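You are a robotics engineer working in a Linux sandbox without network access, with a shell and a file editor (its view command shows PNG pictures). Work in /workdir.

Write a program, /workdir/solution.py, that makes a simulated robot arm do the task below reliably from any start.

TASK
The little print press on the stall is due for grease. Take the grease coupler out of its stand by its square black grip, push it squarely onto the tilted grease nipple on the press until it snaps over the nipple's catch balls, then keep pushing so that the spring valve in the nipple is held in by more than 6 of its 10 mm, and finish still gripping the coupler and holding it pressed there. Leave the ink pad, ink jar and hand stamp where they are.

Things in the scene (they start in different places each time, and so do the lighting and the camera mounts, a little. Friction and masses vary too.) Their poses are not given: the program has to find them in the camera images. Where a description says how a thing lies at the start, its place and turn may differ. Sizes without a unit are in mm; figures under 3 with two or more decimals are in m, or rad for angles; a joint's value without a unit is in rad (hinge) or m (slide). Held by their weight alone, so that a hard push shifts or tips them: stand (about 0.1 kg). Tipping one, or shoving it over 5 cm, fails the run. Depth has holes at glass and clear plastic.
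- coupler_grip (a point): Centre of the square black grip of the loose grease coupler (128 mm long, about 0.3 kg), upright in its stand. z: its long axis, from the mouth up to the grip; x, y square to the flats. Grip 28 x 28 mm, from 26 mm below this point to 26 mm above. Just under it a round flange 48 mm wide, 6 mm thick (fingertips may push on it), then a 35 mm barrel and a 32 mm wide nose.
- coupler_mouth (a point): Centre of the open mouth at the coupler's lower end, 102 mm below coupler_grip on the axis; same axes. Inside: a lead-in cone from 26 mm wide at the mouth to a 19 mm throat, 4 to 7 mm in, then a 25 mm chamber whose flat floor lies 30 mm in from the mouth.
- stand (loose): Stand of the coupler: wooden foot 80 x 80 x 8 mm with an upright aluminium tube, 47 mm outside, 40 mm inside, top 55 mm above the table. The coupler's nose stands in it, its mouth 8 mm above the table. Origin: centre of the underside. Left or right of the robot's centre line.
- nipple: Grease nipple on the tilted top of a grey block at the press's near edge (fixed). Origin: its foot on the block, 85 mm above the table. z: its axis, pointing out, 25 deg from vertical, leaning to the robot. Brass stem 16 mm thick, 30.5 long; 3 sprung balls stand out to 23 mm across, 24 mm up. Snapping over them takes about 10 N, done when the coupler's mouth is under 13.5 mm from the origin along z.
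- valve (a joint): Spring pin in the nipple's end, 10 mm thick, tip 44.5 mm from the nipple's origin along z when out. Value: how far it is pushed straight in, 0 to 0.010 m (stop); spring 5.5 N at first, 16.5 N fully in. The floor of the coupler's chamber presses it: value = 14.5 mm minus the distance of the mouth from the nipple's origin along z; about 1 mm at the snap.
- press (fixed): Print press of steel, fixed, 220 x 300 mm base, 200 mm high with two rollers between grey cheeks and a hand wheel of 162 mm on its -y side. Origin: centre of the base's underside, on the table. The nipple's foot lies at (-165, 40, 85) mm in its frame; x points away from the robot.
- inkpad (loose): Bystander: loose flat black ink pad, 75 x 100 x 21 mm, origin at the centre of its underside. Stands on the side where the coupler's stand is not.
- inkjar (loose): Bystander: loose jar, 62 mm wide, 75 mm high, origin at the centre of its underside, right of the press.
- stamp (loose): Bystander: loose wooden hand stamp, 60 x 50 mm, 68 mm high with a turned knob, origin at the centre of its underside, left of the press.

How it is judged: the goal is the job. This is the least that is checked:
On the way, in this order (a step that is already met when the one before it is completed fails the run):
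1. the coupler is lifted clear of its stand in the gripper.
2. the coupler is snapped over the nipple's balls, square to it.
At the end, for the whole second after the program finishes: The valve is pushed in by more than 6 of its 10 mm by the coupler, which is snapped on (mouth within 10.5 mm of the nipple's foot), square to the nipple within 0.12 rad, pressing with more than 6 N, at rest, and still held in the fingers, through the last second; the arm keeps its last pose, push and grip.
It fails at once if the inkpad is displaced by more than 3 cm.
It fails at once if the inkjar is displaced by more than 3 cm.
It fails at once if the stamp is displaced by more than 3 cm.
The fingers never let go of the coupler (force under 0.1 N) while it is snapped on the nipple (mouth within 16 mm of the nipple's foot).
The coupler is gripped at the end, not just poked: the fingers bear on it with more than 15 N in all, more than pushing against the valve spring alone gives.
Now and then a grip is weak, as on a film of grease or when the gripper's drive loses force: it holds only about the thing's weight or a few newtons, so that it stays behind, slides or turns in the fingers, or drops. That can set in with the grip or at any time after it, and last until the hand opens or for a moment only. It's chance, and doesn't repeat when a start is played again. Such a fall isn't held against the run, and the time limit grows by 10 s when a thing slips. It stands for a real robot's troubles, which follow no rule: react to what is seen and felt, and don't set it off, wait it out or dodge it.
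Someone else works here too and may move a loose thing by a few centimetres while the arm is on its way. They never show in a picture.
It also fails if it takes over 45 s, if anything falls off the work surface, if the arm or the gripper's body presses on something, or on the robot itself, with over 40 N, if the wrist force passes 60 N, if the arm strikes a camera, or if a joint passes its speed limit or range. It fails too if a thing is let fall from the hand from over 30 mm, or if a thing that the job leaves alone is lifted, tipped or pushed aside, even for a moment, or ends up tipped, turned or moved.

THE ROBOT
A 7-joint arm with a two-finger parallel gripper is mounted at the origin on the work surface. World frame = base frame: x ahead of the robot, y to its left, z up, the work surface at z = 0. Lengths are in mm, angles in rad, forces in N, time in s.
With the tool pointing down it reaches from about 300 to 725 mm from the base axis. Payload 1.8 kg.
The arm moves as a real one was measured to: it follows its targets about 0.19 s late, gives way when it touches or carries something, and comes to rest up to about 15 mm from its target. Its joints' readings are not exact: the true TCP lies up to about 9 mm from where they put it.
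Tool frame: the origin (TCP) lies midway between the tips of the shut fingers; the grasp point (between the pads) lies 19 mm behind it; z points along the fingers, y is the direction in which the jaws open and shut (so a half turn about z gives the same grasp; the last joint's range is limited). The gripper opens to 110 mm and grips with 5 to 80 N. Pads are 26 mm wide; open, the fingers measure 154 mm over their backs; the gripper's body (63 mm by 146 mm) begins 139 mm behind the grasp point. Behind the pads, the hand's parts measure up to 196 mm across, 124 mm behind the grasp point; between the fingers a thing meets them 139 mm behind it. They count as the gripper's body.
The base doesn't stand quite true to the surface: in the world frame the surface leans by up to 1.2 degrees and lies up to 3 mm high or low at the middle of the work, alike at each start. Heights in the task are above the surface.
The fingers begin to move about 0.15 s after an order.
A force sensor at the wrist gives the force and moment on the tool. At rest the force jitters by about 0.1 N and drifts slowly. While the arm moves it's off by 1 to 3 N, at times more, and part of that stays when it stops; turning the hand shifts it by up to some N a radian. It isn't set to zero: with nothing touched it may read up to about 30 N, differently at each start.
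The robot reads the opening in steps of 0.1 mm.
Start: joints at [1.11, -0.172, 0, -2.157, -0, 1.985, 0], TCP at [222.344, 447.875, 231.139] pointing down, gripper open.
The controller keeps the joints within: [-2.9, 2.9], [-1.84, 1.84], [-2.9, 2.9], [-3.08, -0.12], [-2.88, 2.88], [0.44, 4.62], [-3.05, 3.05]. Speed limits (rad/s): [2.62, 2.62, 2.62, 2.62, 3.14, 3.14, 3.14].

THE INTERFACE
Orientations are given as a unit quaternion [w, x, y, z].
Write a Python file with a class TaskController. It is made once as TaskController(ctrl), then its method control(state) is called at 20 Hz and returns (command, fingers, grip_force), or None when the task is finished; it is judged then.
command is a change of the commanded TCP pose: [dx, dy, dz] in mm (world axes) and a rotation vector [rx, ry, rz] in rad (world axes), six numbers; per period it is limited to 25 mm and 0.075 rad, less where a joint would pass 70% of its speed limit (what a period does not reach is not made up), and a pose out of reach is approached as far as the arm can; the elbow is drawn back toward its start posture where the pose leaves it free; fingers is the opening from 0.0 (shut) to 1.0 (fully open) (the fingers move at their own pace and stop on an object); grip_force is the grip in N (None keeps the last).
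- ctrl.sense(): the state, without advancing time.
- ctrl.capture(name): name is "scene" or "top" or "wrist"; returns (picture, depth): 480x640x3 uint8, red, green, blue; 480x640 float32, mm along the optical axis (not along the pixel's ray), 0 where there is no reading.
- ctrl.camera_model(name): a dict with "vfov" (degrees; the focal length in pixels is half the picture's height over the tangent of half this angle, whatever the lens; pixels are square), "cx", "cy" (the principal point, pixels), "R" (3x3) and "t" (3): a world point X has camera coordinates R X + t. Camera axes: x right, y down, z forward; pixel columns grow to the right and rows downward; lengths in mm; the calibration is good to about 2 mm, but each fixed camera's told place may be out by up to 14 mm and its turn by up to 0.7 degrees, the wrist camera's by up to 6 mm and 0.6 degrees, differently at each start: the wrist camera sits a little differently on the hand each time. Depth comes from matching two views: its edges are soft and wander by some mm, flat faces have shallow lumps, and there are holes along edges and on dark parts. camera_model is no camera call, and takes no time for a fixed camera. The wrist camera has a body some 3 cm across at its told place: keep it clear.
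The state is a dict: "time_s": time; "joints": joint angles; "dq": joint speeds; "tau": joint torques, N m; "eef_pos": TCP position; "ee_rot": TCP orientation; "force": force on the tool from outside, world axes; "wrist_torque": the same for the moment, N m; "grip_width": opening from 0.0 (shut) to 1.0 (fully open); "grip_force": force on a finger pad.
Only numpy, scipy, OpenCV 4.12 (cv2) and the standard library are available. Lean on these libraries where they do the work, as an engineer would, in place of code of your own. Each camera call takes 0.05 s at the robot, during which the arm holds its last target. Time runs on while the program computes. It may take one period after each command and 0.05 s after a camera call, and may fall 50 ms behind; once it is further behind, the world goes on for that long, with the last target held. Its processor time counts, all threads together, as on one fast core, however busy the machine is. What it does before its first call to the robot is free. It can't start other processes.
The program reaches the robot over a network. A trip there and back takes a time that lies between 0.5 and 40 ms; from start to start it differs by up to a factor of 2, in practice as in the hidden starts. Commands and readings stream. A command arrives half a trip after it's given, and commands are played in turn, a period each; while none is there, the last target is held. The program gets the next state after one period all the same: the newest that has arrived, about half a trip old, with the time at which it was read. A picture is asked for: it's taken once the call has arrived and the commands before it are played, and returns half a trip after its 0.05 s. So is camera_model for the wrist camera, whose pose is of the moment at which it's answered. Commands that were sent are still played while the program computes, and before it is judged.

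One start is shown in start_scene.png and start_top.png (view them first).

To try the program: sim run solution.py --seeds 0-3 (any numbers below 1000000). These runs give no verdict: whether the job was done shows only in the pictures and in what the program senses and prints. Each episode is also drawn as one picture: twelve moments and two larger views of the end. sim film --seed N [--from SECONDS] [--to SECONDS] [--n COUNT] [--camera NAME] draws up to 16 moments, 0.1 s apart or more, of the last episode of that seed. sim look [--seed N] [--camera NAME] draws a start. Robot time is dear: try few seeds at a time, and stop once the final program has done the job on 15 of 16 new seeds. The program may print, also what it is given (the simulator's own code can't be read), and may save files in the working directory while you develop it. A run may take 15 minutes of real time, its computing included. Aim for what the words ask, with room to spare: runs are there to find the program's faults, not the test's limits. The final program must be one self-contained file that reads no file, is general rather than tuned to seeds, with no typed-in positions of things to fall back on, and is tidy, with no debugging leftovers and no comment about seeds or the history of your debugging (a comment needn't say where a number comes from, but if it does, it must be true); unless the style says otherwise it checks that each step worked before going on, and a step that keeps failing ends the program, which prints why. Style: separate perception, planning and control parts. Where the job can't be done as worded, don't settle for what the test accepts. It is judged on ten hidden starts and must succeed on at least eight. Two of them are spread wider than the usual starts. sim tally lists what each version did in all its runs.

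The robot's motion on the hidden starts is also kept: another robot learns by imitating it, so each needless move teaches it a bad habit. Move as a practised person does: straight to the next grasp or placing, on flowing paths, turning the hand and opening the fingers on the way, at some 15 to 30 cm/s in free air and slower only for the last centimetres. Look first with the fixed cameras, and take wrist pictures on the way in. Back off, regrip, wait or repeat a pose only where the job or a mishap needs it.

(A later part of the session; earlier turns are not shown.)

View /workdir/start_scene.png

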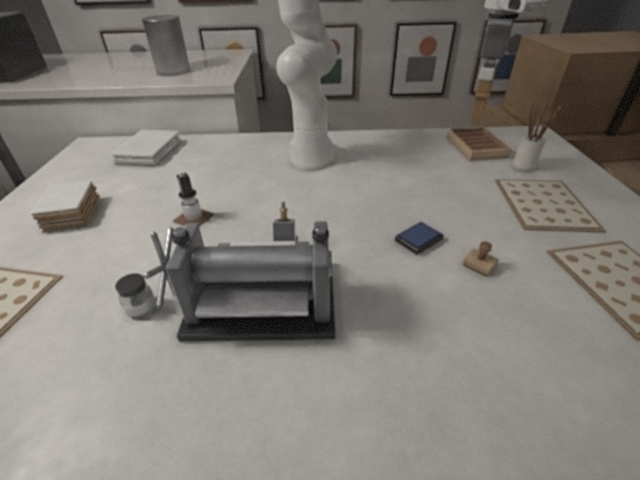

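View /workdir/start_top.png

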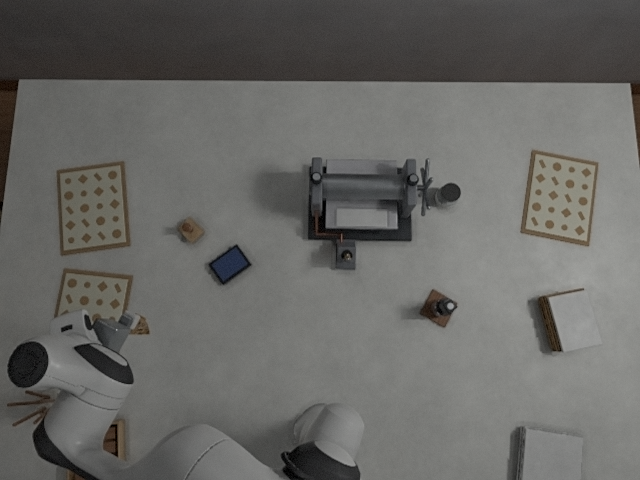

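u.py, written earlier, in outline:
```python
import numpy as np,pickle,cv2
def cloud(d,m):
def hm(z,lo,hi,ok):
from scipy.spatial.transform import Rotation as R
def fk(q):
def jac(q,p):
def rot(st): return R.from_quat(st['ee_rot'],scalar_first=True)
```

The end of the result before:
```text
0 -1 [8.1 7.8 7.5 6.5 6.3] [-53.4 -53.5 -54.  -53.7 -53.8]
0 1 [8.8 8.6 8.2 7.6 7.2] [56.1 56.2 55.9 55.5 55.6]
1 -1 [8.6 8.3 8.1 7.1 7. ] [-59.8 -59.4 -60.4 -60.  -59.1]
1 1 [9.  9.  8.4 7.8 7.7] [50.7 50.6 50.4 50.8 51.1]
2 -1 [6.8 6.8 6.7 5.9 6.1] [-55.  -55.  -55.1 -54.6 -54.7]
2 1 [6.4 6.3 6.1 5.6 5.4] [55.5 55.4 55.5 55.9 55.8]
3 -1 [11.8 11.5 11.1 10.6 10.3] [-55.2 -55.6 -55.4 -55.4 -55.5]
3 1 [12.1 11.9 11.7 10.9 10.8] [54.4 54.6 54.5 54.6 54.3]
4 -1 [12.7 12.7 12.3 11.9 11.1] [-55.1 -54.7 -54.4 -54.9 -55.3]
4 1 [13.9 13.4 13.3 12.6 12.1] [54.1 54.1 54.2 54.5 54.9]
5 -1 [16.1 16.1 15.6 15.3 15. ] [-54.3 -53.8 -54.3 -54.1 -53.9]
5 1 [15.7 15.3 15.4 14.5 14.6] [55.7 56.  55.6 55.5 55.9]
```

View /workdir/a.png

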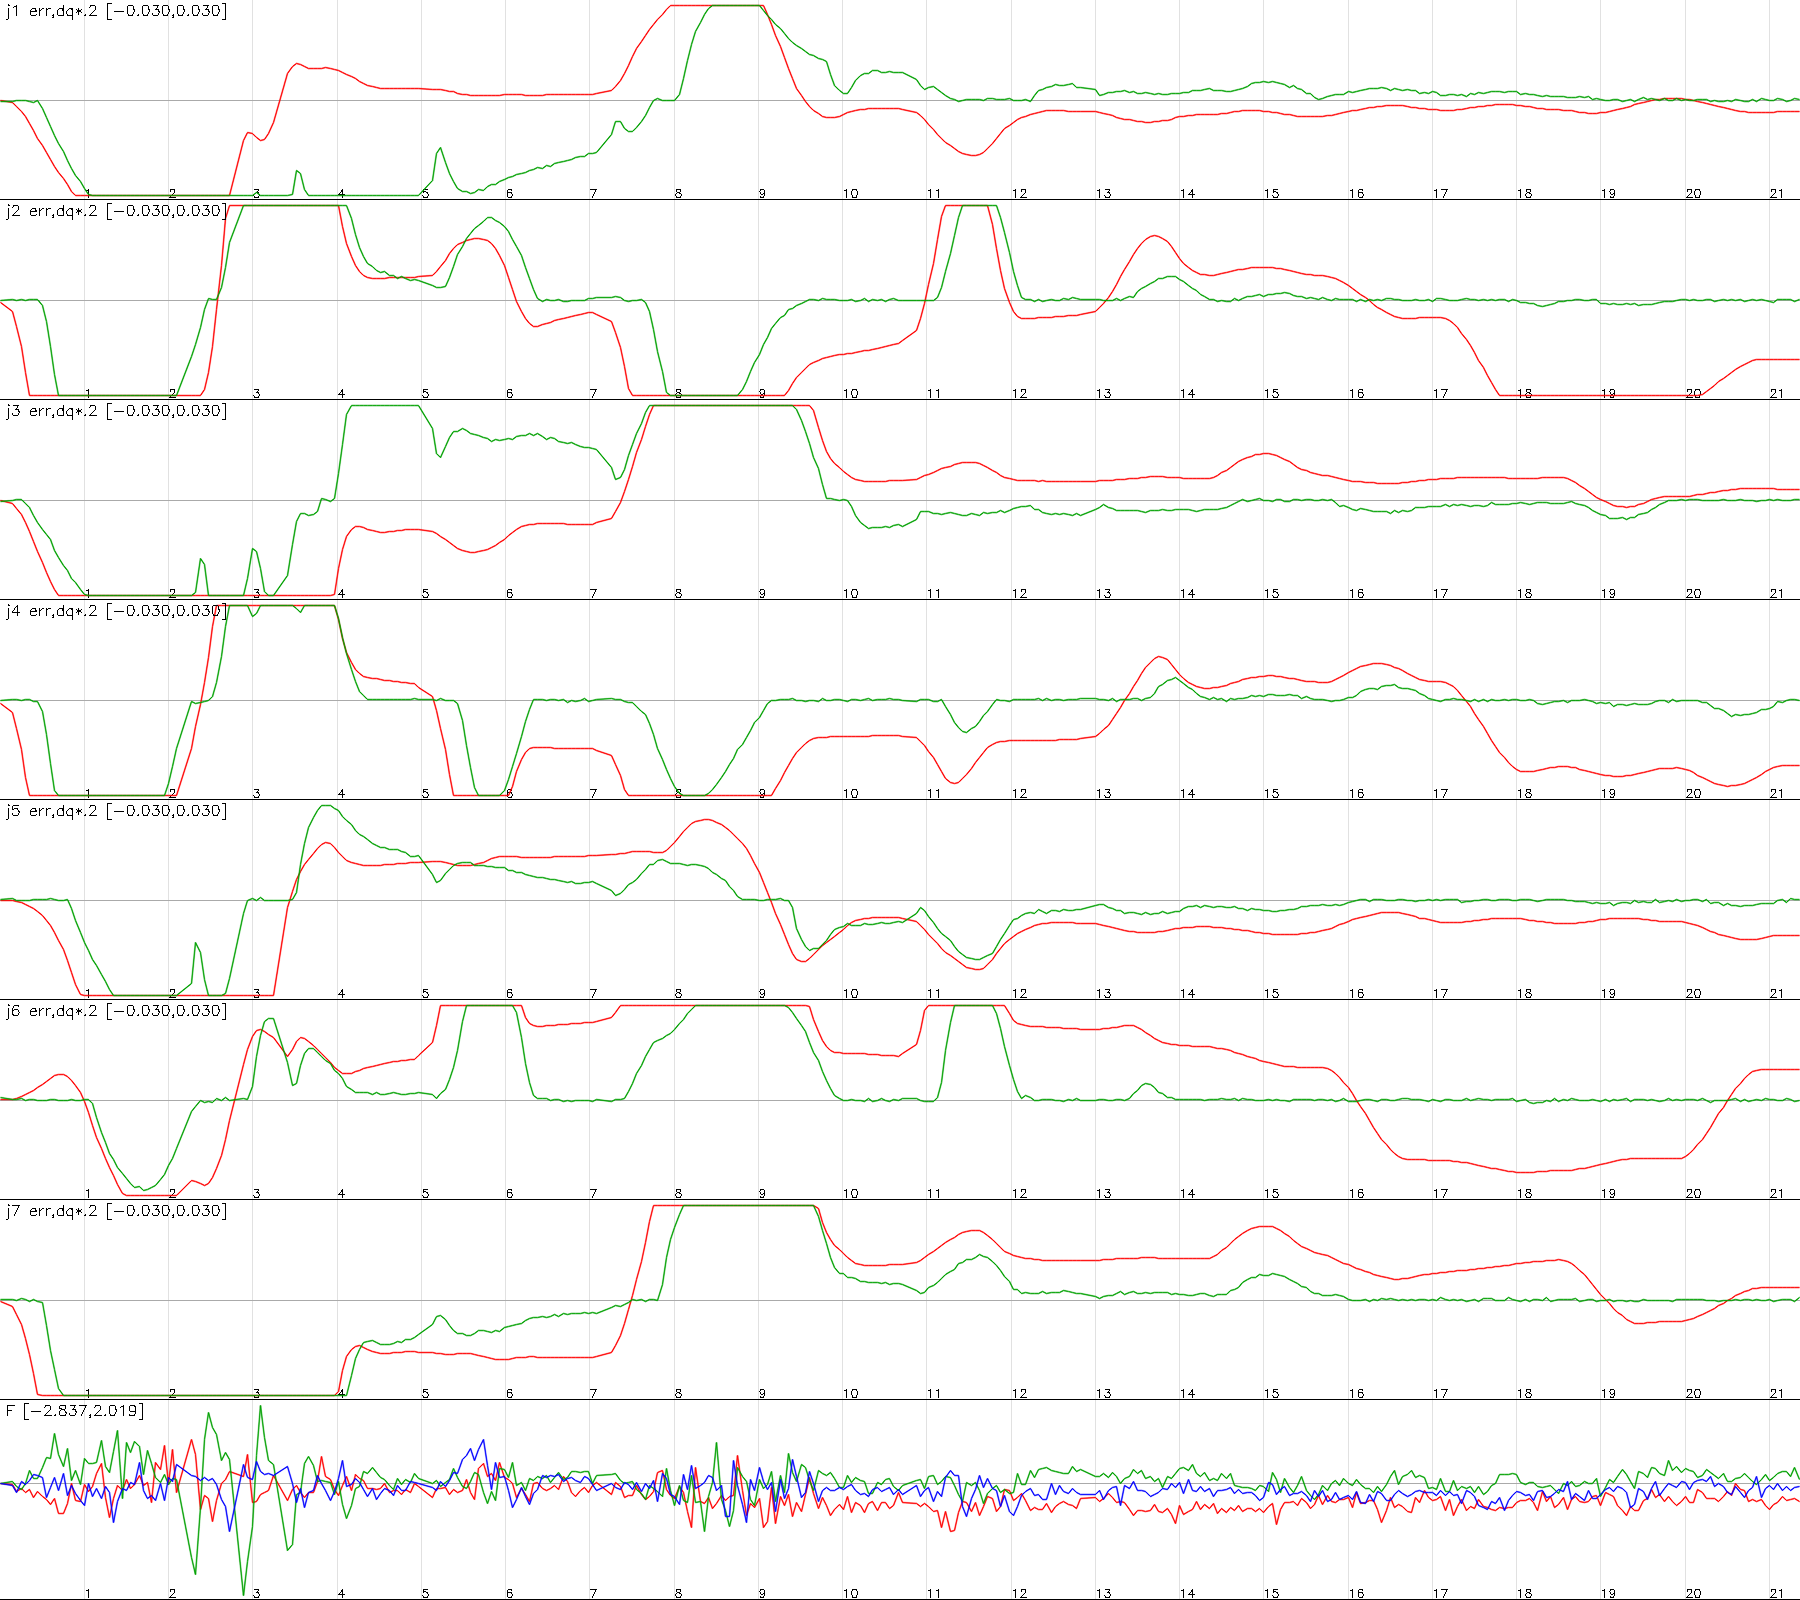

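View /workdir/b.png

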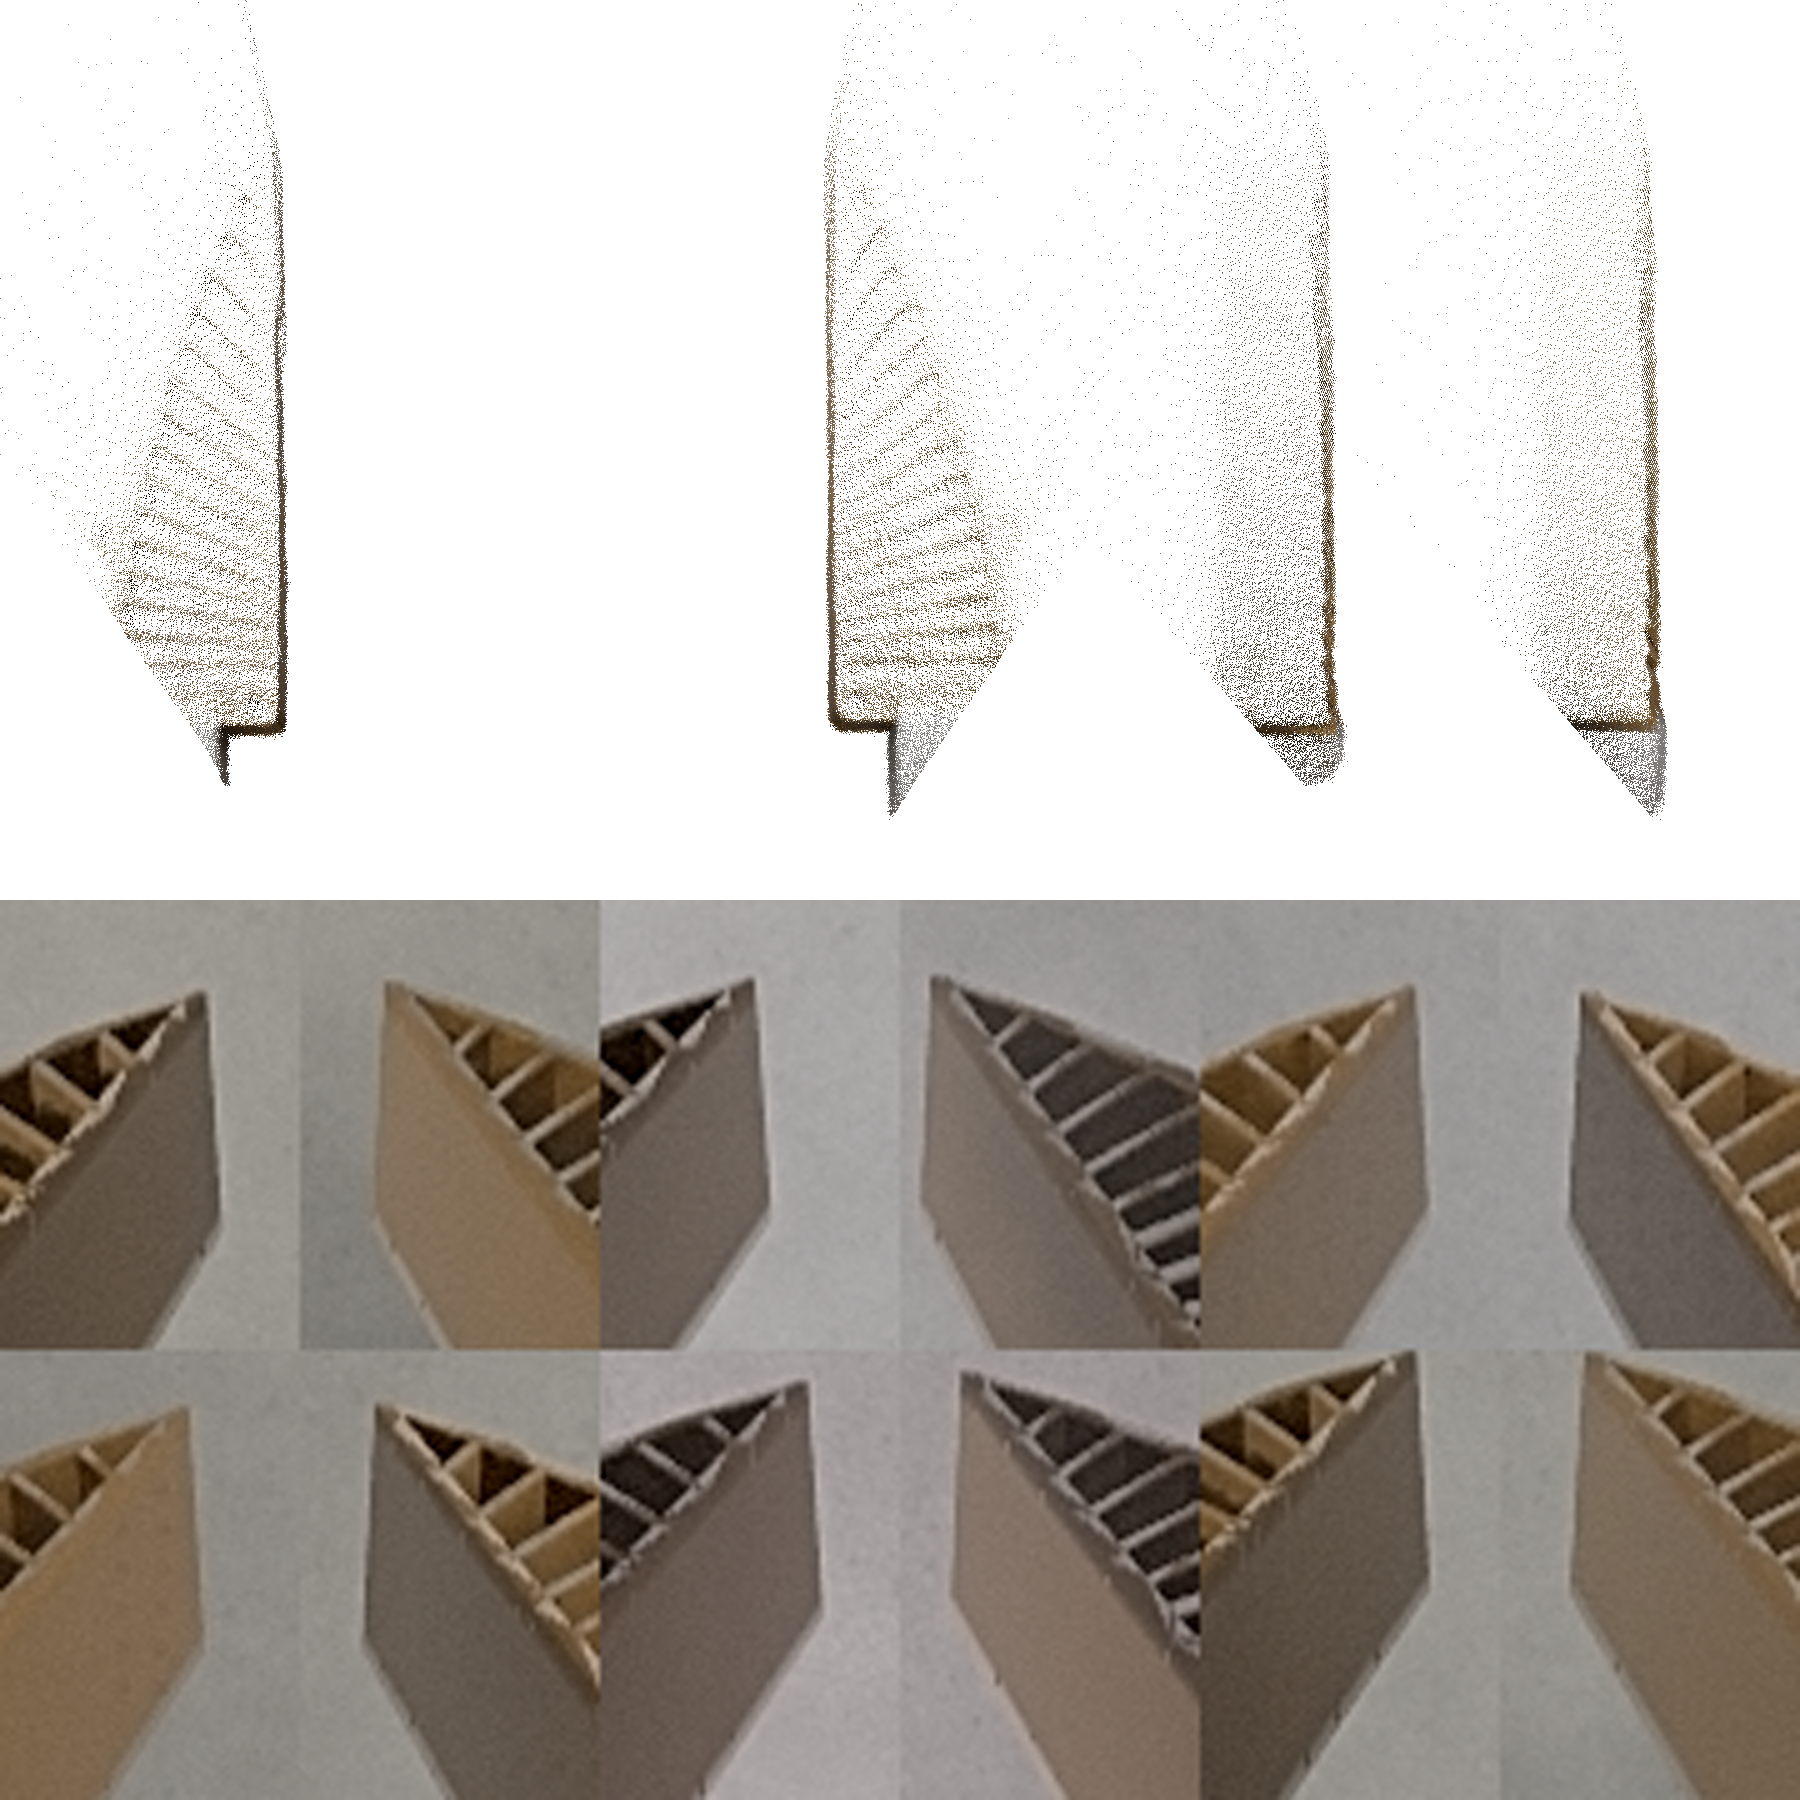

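```bash
cd /workdir; cat > v7.py <<'E'
from u import *
from scipy.optimize import least_squares
from scipy import ndimage as N
# tip corners read off the zoomed picture: (left near, left far, right near, right far)
C={0:[(205,992),(220,1218),(387,983),(374,1213)],1:[(754,978),(770,1202),(932,976),(921,1200)],2:[(1414,985),(1430,1213),(1583,990),(1568,1218)],3:[(189,1408),(204,1640),(377,1405),(363,1638)],4:[(807,1381),(824,1603),(962,1372),(952,1594)]}
for s in range(6):
    o=pickle.load(open(f'd/s{s}.pkl','rb'));im,d,m=o['wrist'];st=o['st'];Rt=rot(st).as_matrix()
    P=(cloud(d,m)-st['eef_pos'])@Rt;Q=P[(d>0)&(d<260)]
    k=(abs(Q[:,2]+80)<30);x0=np.percentile(Q[k,0],75)
    ys=[np.median(Q[k&(Q[:,1]*g>0)&(Q[:,0]<x0-6)&(Q[:,0]>x0-18),1]) for g in(-1,1)];y0=np.mean(ys)
    z0=np.median(Q[(abs(abs(Q[:,1]-y0)-61)<3)&(Q[:,0]<x0-5)&(Q[:,2]<-112),2])
    out=''
    if s in C:
        uv=np.array([((x%300)/5-.5+(160 if i<2 else 405),((y-900)%450)/5-.5+255) for i,(x,y) in enumerate(C[s])]);f=240/np.tan(np.radians(m['vfov'])/2)
        def res(p):
            X=np.array([[p[3],-55,0],[-p[3],-55,0],[p[3],55,0],[-p[3],55,0]])+p[:3];X=(X@Rt.T+st['eef_pos'])@m['R'].T+m['t']
            return (X[:,:2]/X[:,2:]*f+[m['cx'],m['cy']]-uv).ravel()
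        p=least_squares(res,[0,0,0,12]).x;out=(p,np.array([x0,y0,z0])-p[:3])
    print(s,np.array([x0,y0,z0,ys[1]-ys[0]]),out)
log,pics=pickle.load(open('d/e0.pkl','rb'))
t=np.array([l[0]['time_s'] for l in log]);p=np.array([l[0]['eef_pos'] for l in log]);c=np.array([l[1] for l in log])
tt=np.arange(0,t[-1],.005)
from scipy.signal import lfilter
for D in (.03,.05,.07,.09,.11,.13):
    r=[]
    for T in (.08,.1,.12,.14,.16,.18):
        u=c[np.clip(np.searchsorted(t,tt-D,'right')-1,0,None)]-c[0];a=1-np.exp(-.005/T);y=lfilter([a],[1,a-1],u,axis=0)+c[0]
        e=(np.interp(t,tt,y[:,1])-p[:,1])[(t>.7)&(t<4.2)];r.append((round(e.std(),1),round(e.mean(),1)))
    print(D,np.array(r).T)
ims=[]
for i,(u,v),r0,r1 in((5,(319,296),0,18),(7,(307,238),21,26)):
    im,d,m=pics[i][:3];P=cloud(d,m);vv,uu=np.mgrid[:480,:640];rr=np.hypot(uu-u,vv-v);Q=P[(rr>=r0)&(rr<r1)&(d>0)];c0=Q.mean(0);n=np.linalg.svd(Q-c0,full_matrices=False)[2][2];n*=np.sign(n[2]);print(c0,n,((Q-c0)@n).std())
    print([round(np.median((P[(abs(rr-r)<1)&(d>0)&(vv<v-.5*r)]-c0)@n),1) for r in range(2,28,2)])
    e1=np.cross([0.24,.97,0],n);e1/=np.linalg.norm(e1);e2=np.cross(n,e1);b,a=np.mgrid[-400:400,-400:400]/10
    X=(c0+a[...,None]*e1+b[...,None]*e2)@m['R'].T+m['t'];uv=(X[...,:2]/X[...,2:]*f+[m['cx'],m['cy']]).astype(np.float32)
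    ims.append(cv2.remap(im[...,::-1].copy(),uv,None,cv2.INTER_CUBIC))
cv2.imwrite('a.png',np.hstack(ims))
E
python3 v7.py
```

View /workdir/a.png

```text
0 [   8.312    1.255 -125.604  109.71 ] (array([-3.57 ,  0.516, -3.943, 12.138]), array([  11.883,    0.739, -121.661]))
1 [   8.682   -4.62  -124.286  110.321] (array([-2.6  , -4.77 , -2.96 , 11.947]), array([  11.282,    0.15 , -121.326]))
2 [   6.562    0.251 -122.146  110.605] (array([-4.659,  0.718, -1.037, 12.306]), array([  11.221,   -0.467, -121.109]))
3 [  11.852   -0.366 -126.645  109.757] (array([-0.386, -0.784, -4.368, 12.278]), array([  12.238,    0.419, -122.277]))
4 [  13.196   -0.336 -120.008  109.022] (array([ 0.87 , -0.629,  2.999, 12.03 ]), array([  12.327,    0.293, -123.007]))
5 [  15.789    0.818 -121.594  109.956] 
0.03 [[ 14.   12.5  11.2  10.    8.9   8. ]
 [-32.8 -29.2 -25.6 -22.  -18.4 -14.8]]
0.05 [[ 12.2  10.8   9.5   8.4   7.5   6.8]
 [-28.7 -25.2 -21.6 -18.1 -14.5 -11. ]]
0.07 [[ 10.6   9.2   8.    7.    6.3   5.8]
 [-25.4 -21.8 -18.2 -14.6 -11.1  -7.5]]
0.09 [[  9.    7.7   6.6   5.8   5.3   5.2]
 [-21.9 -18.3 -14.7 -11.1  -7.5  -3.9]]
0.11 [[  7.3   6.1   5.3   4.7   4.6   4.9]
 [-18.  -14.5 -10.9  -7.4  -3.8  -0.2]]
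0.13 [[  6.1   5.    4.4   4.2   4.5   5.1]
 [-14.9 -11.3  -7.7  -4.1  -0.5   3.1]]
[ 390.289 -230.559  147.234] [-0.03  -0.041  0.999] 1.1592440431864532
[np.float64(0.5), np.float64(0.2), np.float64(0.2), np.float64(0.0), np.float64(0.1), np.float64(-0.2), np.float64(-0.2), np.float64(-0.8), np.float64(-1.3), np.float64(-2.0), np.float64(-2.5), np.float64(-2.9), np.float64(-4.0)]
[573.47   31.761  93.656] [-0.418  0.156  0.895] 1.948808123397578
[np.float64(29.0), np.float64(27.4), np.float64(22.1), np.float64(15.0), np.float64(7.9), np.float64(3.9), np.float64(3.4), np.float64(3.2), np.float64(2.6), np.float64(1.7), np.float64(0.6), np.float64(0.2), np.float64(0.1)]
```

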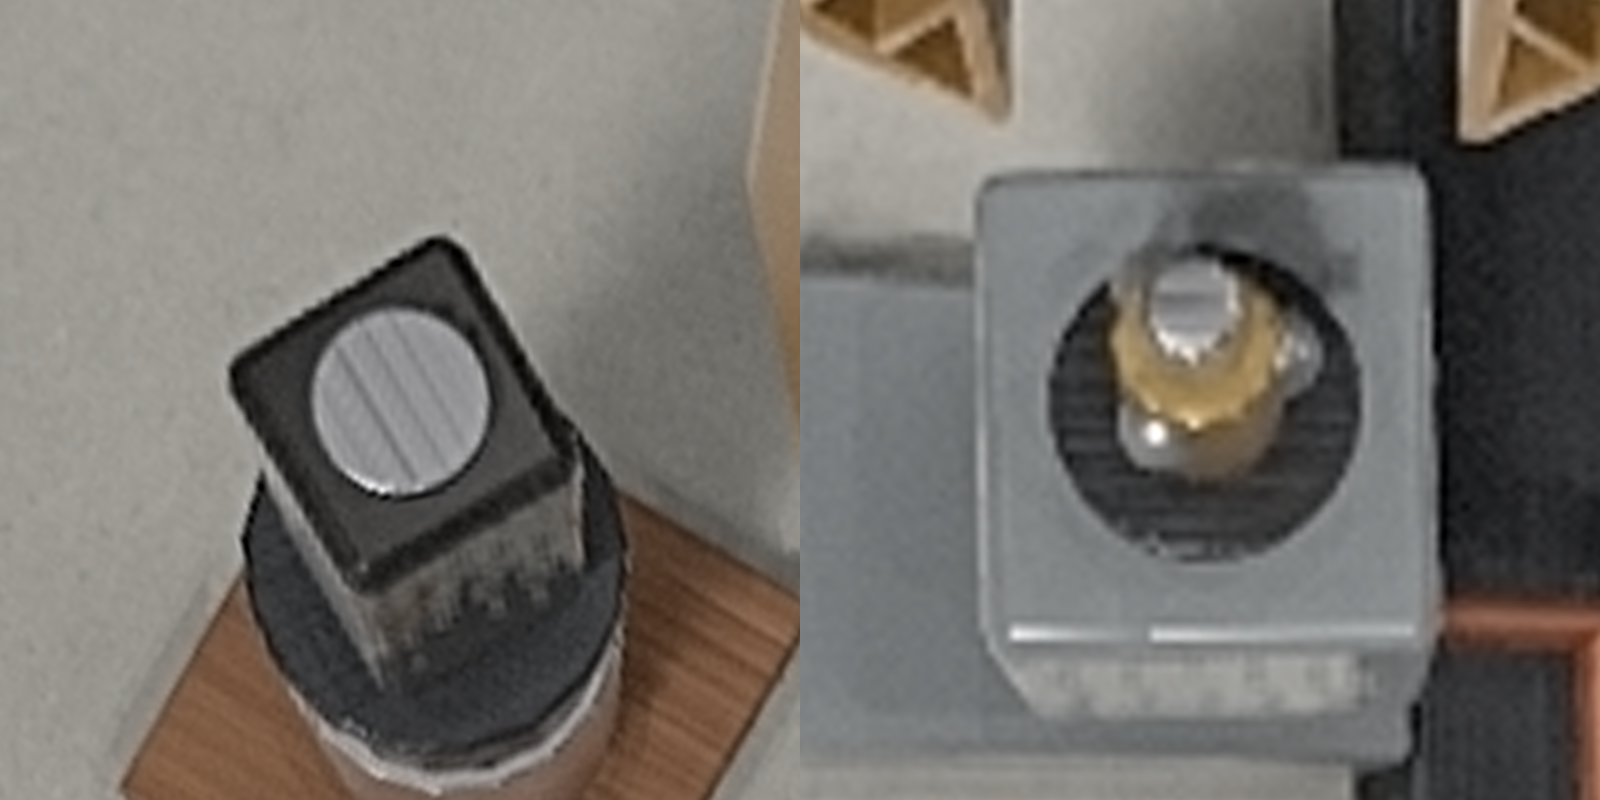

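```bash
cd /workdir; mkdir -p src; cat > src/1_common.py <<'E'
"""Take the grease coupler from its stand, snap it onto the press's nipple and hold the valve in.

Parts: geometry, perception (pictures to poses), planning (poses to paths) and control
(the arm servo and the task's steps). Units: mm, rad, N, s.
"""
from collections import deque

import cv2
import numpy as np
from scipy import ndimage
from scipy.interpolate import CubicHermiteSpline
from scipy.optimize import least_squares
from scipy.spatial.transform import Rotation

cv2.setNumThreads(1)

# ======================================================================================
# Geometry
# ======================================================================================

X, Y, Z = np.eye(3)
PERIOD = 0.05
FULL_OPENING = 110.0

# The coupler's frame: origin at the mouth, z from the grip out through the mouth,
# x and y square to the flats.
COUPLER_LENGTH = 128.0
GRIP_WIDTH = 28.0
MOUTH_TO_GRIP = 76.0        # to the face of the flange on which the grip stands
FLANGE_RADIUS = 24.0
CAP_RADIUS = 9.0            # bright disc on the end of the grip
STANDING_HEIGHT = 136.0     # end of the grip over the table, in the stand

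NIPPLE_ON_PRESS = np.array([-165.0, 40.0, 85.0])
NIPPLE_TILT = np.radians(25.0)
WASHER_RADIUS = 15.8        # dark disc round the nipple's foot
WASHER_HEIGHT = 3.0
BLOCK_HALF = (23.0, 24.0)   # tilted face that carries the nipple
PIN_TIP = 44.5              # heights along the nipple's axis
VALVE_TOUCH = 14.5          # of the mouth, when the valve begins to move
VALVE_STOP = 4.5            # of the mouth, with the valve fully in

# Modified Denavit-Hartenberg rows (a, d, alpha); the last one ends at the TCP.
LINKS = [(0, 333, 0), (0, 0, -np.pi / 2), (0, 316, np.pi / 2), (82.5, 0, np.pi / 2),
         (-82.5, 384, -np.pi / 2), (0, 0, np.pi / 2), (88, 348.3, np.pi / 2)]
JOINT_LOW = np.array([-2.9, -1.84, -2.9, -3.08, -2.88, 0.44, -3.05])
JOINT_HIGH = np.array([2.9, 1.84, 2.9, -0.12, 2.88, 4.62, 3.05])


def unit(v):
    return v / max(np.linalg.norm(v), 1e-9)


def turn(rotvec):
    return Rotation.from_rotvec(rotvec).as_matrix()


def wrap(angle, period=2 * np.pi):
    return (angle + period / 2) % period - period / 2


def heading(v):
    return np.arctan2(v[1], v[0])


def axes(z, x):
    """Rotation matrix with the given z axis and its x axis as near to x as can be."""
    z = unit(z)
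    y = unit(np.cross(z, x))
    return np.column_stack([np.cross(y, z), y, z])


class Pose:
    """Rigid transform with position p and rotation matrix R."""

    def __init__(self, p, R=None):
        self.p = np.asarray(p, float)
        self.R = np.eye(3) if R is None else R
        self.x, self.y, self.z = self.R.T

    def __matmul__(self, other):
        return Pose(self.apply(other.p), self.R @ other.R)

    def __sub__(self, other):
        """Shift and rotation vector, in the parent's axes, that lead from other to self."""
        return np.r_[self.p - other.p, Rotation.from_matrix(self.R @ other.R.T).as_rotvec()]

    def __add__(self, step):
        return Pose(self.p + step[:3], turn(step[3:]) @ self.R)

    def inverse(self):
        return Pose(-self.p @ self.R, self.R.T)

    def apply(self, points):
        return points @ self.R.T + self.p

    def local(self, points):
        return (points - self.p) @ self.R

    def shifted(self, shift):
        return Pose(self.p + shift, self.R)


def kinematics(joints):
    """TCP pose and its 6 x 7 Jacobian."""
    frames, frame = [], Pose(np.zeros(3))
    for (a, d, alpha), q in zip(LINKS, joints):
        c, s, ca, sa = np.cos(q), np.sin(q), np.cos(alpha), np.sin(alpha)
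        frame = frame @ Pose([a, -d * sa, d * ca],
                             np.array([[c, -s, 0], [s * ca, c * ca, -sa], [s * sa, c * sa, ca]]))
        frames.append(frame)
    spins = np.array([f.z for f in frames])
    levers = frame.p - np.array([f.p for f in frames])
    return frame, np.vstack([np.cross(spins, levers).T, spins.T])


class TaskError(Exception):
    """A step cannot be done; the text says why."""


E
cat > src/2_perception.py <<'E'
# ======================================================================================
# Perception
# ======================================================================================

CELL = 0.5                  # pixel size of a picture resampled onto a face
FINGER_SIDE = 11.8          # where the depth image shows a finger's side face, tool x
FINGER_HEEL = -121.9        # and its rear face, tool z


def camera_pose(model):
    return Pose(model["t"], np.asarray(model["R"])).inverse()


class View:
    """A picture with depth, and the pose of the camera that took it."""

    def __init__(self, picture, depth, model, pose):
        self.grey = cv2.cvtColor(picture, cv2.COLOR_RGB2GRAY).astype(np.float32)
        self.depth = depth
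        self.pose = pose
        self.focal = depth.shape[0] / 2 / np.tan(np.radians(model["vfov"]) / 2)
        self.centre = np.array([model["cx"], model["cy"]])

    def project(self, points):
        local = self.pose.local(points)
        return local[..., :2] / local[..., 2:] * self.focal + self.centre

    def points(self, step=1, window=None):
        """World points of the pixels that have depth."""
        u0, v0, u1, v1 = window or (0, 0, None, None)
        depth = self.depth[v0:v1:step, u0:u1:step]
        v, u = np.nonzero(depth)
        rays = (np.c_[u0 + u * step, v0 + v * step] - self.centre) / self.focal
        return self.pose.apply(np.c_[rays, np.ones(len(u))] * depth[v, u, None])

    def points_near(self, centre, radius, step=1):
        half = 1.3 * radius * self.focal / max(self.pose.local(centre)[2], radius)
        pixel = self.project(centre)
        window = np.clip(np.r_[pixel - half, pixel + half], 0, max(self.depth.shape))
        points = self.points(step, tuple(window.astype(int)))
        return points[np.linalg.norm(points - centre, axis=1) < radius]

    def sample(self, image, points, interpolation=cv2.INTER_LINEAR):
        return cv2.remap(image, self.project(points).astype(np.float32), None, interpolation,
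                         borderMode=cv2.BORDER_REPLICATE)


class Face:
    """Brightness edges of a view on the xy plane of a frame, but for those of nearer things."""

    def __init__(self, view, frame, half):
        self.half = half
        ticks = np.arange(-half, half + CELL / 2, CELL)
        x, y = np.meshgrid(ticks, ticks)
        points = frame.apply(np.dstack([x, y, np.zeros_like(x)]))
        shade = cv2.GaussianBlur(np.log(view.sample(view.grey, points) + 25), (0, 0), 1.0)
        gy, gx = np.gradient(shade)
        depth = view.sample(view.depth, points, cv2.INTER_NEAREST)
        hidden = (depth > 0) & (depth < view.pose.local(points)[..., 2] - 12)
        clear = ~ndimage.maximum_filter(hidden, 7)
        weight = clear / (np.hypot(gx, gy) + 0.06)
        self.gx, self.gy = gx * weight, gy * weight

    def find_disc(self, radius, bright, reach):
        """Centre of the best disc within reach of the origin, and its score from 0 to 1."""
        n = int((radius + 2) / CELL)
        y, x = np.mgrid[-n:n + 1, -n:n + 1] * CELL
        r = np.hypot(x, y) + 1e-9
        ring = np.exp(-((r - radius) / 0.7) ** 2)
        ring *= (-1 if bright else 1) / ring.sum() / r
        score = cv2.filter2D(self.gx, -1, ring * x) + cv2.filter2D(self.gy, -1, ring * y)
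        cut = int((self.half - reach) / CELL)
        score = score[cut:-cut, cut:-cut]
        fine = cv2.resize(score, None, fx=3, fy=3, interpolation=cv2.INTER_CUBIC)
        _, best, _, place = cv2.minMaxLoc(fine)
        return ((np.array(place) - 1) / 3 + cut) * CELL - self.half, best

    def find_rectangle_turn(self, centre, halves, angles):
        """The one of the angles at which a rectangle's sides lie best on straight edges."""
        along = np.linspace(-0.8, 0.8, 24)[None, None, :] * min(halves)
        score = np.zeros(len(angles))
        for side in range(4):
            out = halves[side % 2] + np.arange(-2, 1.6, 0.5)[None, :, None]
            angle = angles[:, None, None] + side * np.pi / 2
            c, s = np.cos(angle), np.sin(angle)
            at = (np.array([centre[1] + out * s + along * c,
                            centre[0] + out * c - along * s]) + self.half) / CELL
            edge = (c * ndimage.map_coordinates(self.gx, at, order=1)
                    + s * ndimage.map_coordinates(self.gy, at, order=1))
            score += (edge.mean(axis=2) ** 2).max(axis=1)
        return angles[score.argmax()]


def find_table(view):
    """Frame on the work surface under the robot's base, z along its normal."""
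    points = view.points(8)
    points = points[(abs(points[:, 2]) < 50) & (points[:, 0] > 0)
                    & (np.hypot(points[:, 0], points[:, 1]) < 950)]
    if len(points) < 100:
        raise TaskError("the work surface is not in view")
    terms = np.c_[points[:, :2], np.ones(len(points))]
    keep = np.ones(len(points), bool)
    for _ in range(6):
        plane = np.linalg.lstsq(terms[keep], points[keep, 2], rcond=None)[0]
        miss = abs(terms @ plane - points[:, 2])
        keep = miss < 2.5 * np.median(miss)
    return Pose(plane[2] * Z, axes(np.r_[-plane[:2], 1], X))


def find_camera_mount(picture, depth, model, told):
    """The wrist camera's pose in the tool frame, corrected by where it sees the open fingers."""
    x, y, z = View(picture, depth, model, told).points(2).T
    blade = abs(z + 80) < 30
    side = np.percentile(x[blade], 75)
    pad = blade & (x < side - 6) & (x > side - 18)
    middle = (np.median(y[pad & (y > 0)]) + np.median(y[pad & (y < 0)])) / 2
    heel = (abs(abs(y - middle) - FULL_OPENING / 2 - 6) < 3) & (x < side - 5) & (z < -110)
    error = np.array([side - FINGER_SIDE, middle, np.median(z[heel]) - FINGER_HEEL])
    if not np.linalg.norm(error) < 15:
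        raise TaskError("the wrist camera does not see the fingers where they should be")
    return told.shifted(-error)


def press_relief():
    """Blurred height map of the press in its own frame: 2 mm cells, origin in the middle."""
    x, y = np.mgrid[-300:301:2, -300:301:2]
    relief = np.zeros(x.shape)
    relief[(abs(x) < 110) & (abs(y) < 150)] = 20
    relief[(abs(x) < 97) & (abs(y) < 105)] = 88
    relief[(abs(x + 160) < 25) & (abs(y - 40) < 25)] = 88
    roller = (abs(x - 10) < 34) & (abs(y) < 115)
    relief[roller] = 120 + np.sqrt(35 ** 2 - (x[roller] - 10) ** 2)
    relief[(abs(x - 10) < 66) & (abs(abs(y) - 125) < 13)] = 170
    return ndimage.gaussian_filter(relief, 3.0)


def find_blobs(points, floor):
    """Groups of the points (table frame) that stand higher than floor, the robot left out."""
    high = points[(points[:, 2] > floor) & (points[:, 2] < 215) & (points[:, 0] > 150)
                  & (np.hypot(points[:, 0], points[:, 1]) < 1050)]
    if not len(high):
        return []
    cells = ((high[:, :2] - high[:, :2].min(axis=0)) / 9).astype(int)
    grid = np.zeros(cells.max(axis=0) + 1, bool)
    grid[tuple(cells.T)] = True
    labels = ndimage.label(grid, np.ones((3, 3)))[0][tuple(cells.T)]
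    return [high[labels == k] for k in np.flatnonzero(np.bincount(labels) >= 15)]


def find_press(view, table):
    """Pose of the press, by fitting its relief to a view from above."""
    points = table.local(view.points(2))
    blob = max(find_blobs(points, 125), key=lambda b: np.sum(b[:, 2] < 175), default=[])
    if len(blob) < 150:
        return None
    centre = blob[:, :2].mean(axis=0)
    across = np.linalg.eigh(np.cov(blob[:, :2].T))[1][:, 0]
    points = points[(np.linalg.norm(points[:, :2] - centre, axis=1) < 230) & (points[:, 2] < 215)]
    relief = press_relief()

    def miss(guess):
        local = Pose([guess[0], guess[1], 0], turn(guess[2] * Z)).local(points)
        return ndimage.map_coordinates(relief, local[:, :2].T / 2 + 150, order=1) - local[:, 2]

    fit = least_squares(miss, [*centre, wrap(heading(across), np.pi)], loss="soft_l1", f_scale=15,
                        x_scale=[1, 1, 0.01], ftol=1e-4, max_nfev=25)
    if np.mean(abs(fit.fun) < 25) < 0.7:
        return None
    return table @ Pose([*fit.x[:2], 0], turn(fit.x[2] * Z))


def nipple_on(press):
    return press @ Pose(NIPPLE_ON_PRESS, turn(-NIPPLE_TILT * Y))


def find_standing_coupler(view, table, press):
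    """Rough place of the end of the grip: the slim thing of the right height off the press."""
    found = []
    for blob in find_blobs(table.local(view.points()), 100):
        height = np.percentile(blob[:, 2], 95)
        middle = np.median(blob[blob[:, 2] > height - 20, :2], axis=0)
        spread = np.percentile(np.linalg.norm(blob[:, :2] - middle, axis=1), 80)
        end = table.apply(np.r_[middle, STANDING_HEIGHT])
        x, y, _ = press.local(end)
        on_press = (abs(x) < 125 and abs(y) < 215) or np.hypot(x + 165, y - 40) < 50
        if (abs(height - STANDING_HEIGHT) < 22 and spread < 30 and not on_press
                and np.linalg.norm(middle) < 750):
            found.append((len(blob), end))
    return max(found, key=lambda item: item[0])[1] if found else None


def find_grip(view, guess):
    """Pose of the standing coupler in a wrist view, its grip's end being near the guess."""
    table = find_table(view)
    points = table.local(view.points_near(guess, 85))
    points = points[abs(points[:, 2] - STANDING_HEIGHT) < 9]
    if len(points) < 150:
        return None
    middle = np.median(points, axis=0)
    core = points[np.linalg.norm(points - middle, axis=1) < 10]
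    if len(core) < 50:
        return None
    end = table @ Pose([*middle[:2], np.median(core[:, 2])])
    face = Face(view, end, 32)
    centre, score = face.find_disc(CAP_RADIUS, bright=True, reach=8)
    if score < 0.35:
        return None
    angle = face.find_rectangle_turn(centre, (GRIP_WIDTH / 2,) * 2, np.radians(np.arange(90.0)))
    return end @ Pose([*centre, -COUPLER_LENGTH], turn(angle * Z) @ turn(np.pi * X))


def find_nipple(view, guess):
    """Pose of the nipple in a wrist view: depth gives its block's face, the washer its place."""
    up = find_table(view).z
    upright = axes(up, guess.x)
    frame = Pose(guess.p, upright @ turn(-NIPPLE_TILT * Y))
    near = view.points_near(guess.p, 65)
    points = frame.local(near)
    points = points[(abs(points[:, 2]) < 40) & (np.hypot(points[:, 0], points[:, 1]) < 45)]
    if len(points) < 300:
        return None
    counts, edges = np.histogram(points[:, 2], np.arange(-40, 41))
    level = edges[ndimage.gaussian_filter1d(counts.astype(float), 1.5).argmax()] + 0.5
    frame = frame @ Pose(np.median(points[abs(points[:, 2] - level) < 3], axis=0))

    top = frame @ Pose(WASHER_HEIGHT * Z)
    centre, score = Face(view, top, 40).find_disc(WASHER_RADIUS, bright=False, reach=20)
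    if score < 0.15:
        return None
    frame = frame @ Pose([*centre, 0])
    spin = Face(view, frame, 36).find_rectangle_turn((0, 0), BLOCK_HALF,
                                                     np.radians(np.arange(-6, 6.1, 0.5)))
    return Pose(frame.p, upright @ turn(spin / np.cos(NIPPLE_TILT) * Z) @ turn(-NIPPLE_TILT * Y))


E
cat src/1*.py src/2*.py > part.py; cat > t1.py <<'E'
import pickle,time
from part import *
from u import rot
for s in range(6):
    o=pickle.load(open(f'd/s{s}.pkl','rb'))
    for n in ('top','scene'):
        t=time.time();v=View(*o[n],camera_pose(o[n][2]));tb=find_table(v);p=find_press(v,tb) or p
        print(s,n,nipple_on(p).p,np.degrees(heading(p.x)),find_standing_coupler(v,tb,p),time.time()-t)
        if s==0 and n=='top': p0=p
    tcp=Pose(o['st']['eef_pos'],rot(o['st']).as_matrix());m=find_camera_mount(*o['wrist'],tcp.inverse()@camera_pose(o['wrist'][2]));print(m.p)
    if s==0:m0=m
log,pics=pickle.load(open('d/e0.pkl','rb'))
for i,p in enumerate(pics):
    t=time.time();v=View(*p[:3],kinematics(p[5]['joints'])[0]@m0)
    g=find_grip(v,np.array([395,-215,145.])) if i<6 else find_nipple(v,nipple_on(p0))
    print(i,g and (g.p,g.z,np.degrees(heading(g.x))),time.time()-t)
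E
OMP_NUM_THREADS=1 python3 t1.py
```

```text
0 top [591.093  35.265  88.46 ] -17.160475706034372 [ 397.791 -212.883  143.164] 0.14383554458618164
0 scene [573.009  35.813  98.198] -16.74390994598764 [ 394.246 -218.907  151.974] 0.08873605728149414
[  79.632    2.784 -217.937]
1 top [495.674 119.451  74.483] 15.757765259860895 [ 335.215 -239.207  125.373] 0.09741926193237305
1 scene [502.276  92.743  77.882] 15.717129665228988 [ 354.449 -271.405  129.549] 0.09460067749023438
[  79.224    8.679 -219.199]
2 top [511.513 -54.772  96.444] -14.300919867869284 [ 339.92  -326.437  149.066] 0.09361624717712402
2 scene [492.272 -46.123  80.833] -14.103788161361656 [ 329.882 -326.197  132.167] 0.08395624160766602
[  81.366    3.829 -221.36 ]
3 top [548.804  36.036  87.596] 3.6878477101585214 [ 428.725 -237.117  143.242] 0.08477616310119629
3 scene [542.943  45.245  81.382] 3.0393846083174414 [ 441.195 -222.351  135.212] 0.1076807975769043
[  76.068    4.428 -216.848]
4 top [607.552   8.314  63.259] -14.417767007854014 [ 411.519 -314.749  118.009] 0.07780671119689941
4 scene [604.697  10.163  96.072] -14.020059325352157 [ 426.521 -313.517  151.657] 0.10162162780761719
[  74.734    4.427 -223.502]
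5 top [621.947 177.189  67.847] -7.821893599447949 [397.614 318.347 122.758] 0.08634066581726074
5 scene [616.604 172.988  89.646] -7.330686479320312 [409.152 305.227 144.862] 0.09925961494445801
[  72.146    3.26  -221.965]
0 None 0.008060455322265625
1 None 0.00830221176147461
2 None 0.023252487182617188
3 None 0.0464777946472168
4 (array([ 387.137, -232.023,   15.896]), array([-0.023, -0.024, -0.999]), np.float64(45.98361643251603)) 0.03234601020812988
5 (array([ 387.378, -229.622,   15.731]), array([-0.023, -0.022, -0.999]), np.float64(44.985519554054584)) 0.0412747859954834
6 (array([575.294,  33.344,  90.556]), array([-0.397,  0.131,  0.909]), np.float64(-15.355957719291203)) 0.0185394287109375
7 (array([575.217,  35.528,  89.989]), array([-0.397,  0.129,  0.909]), np.float64(-15.359358260509852)) 0.019585847854614258
```

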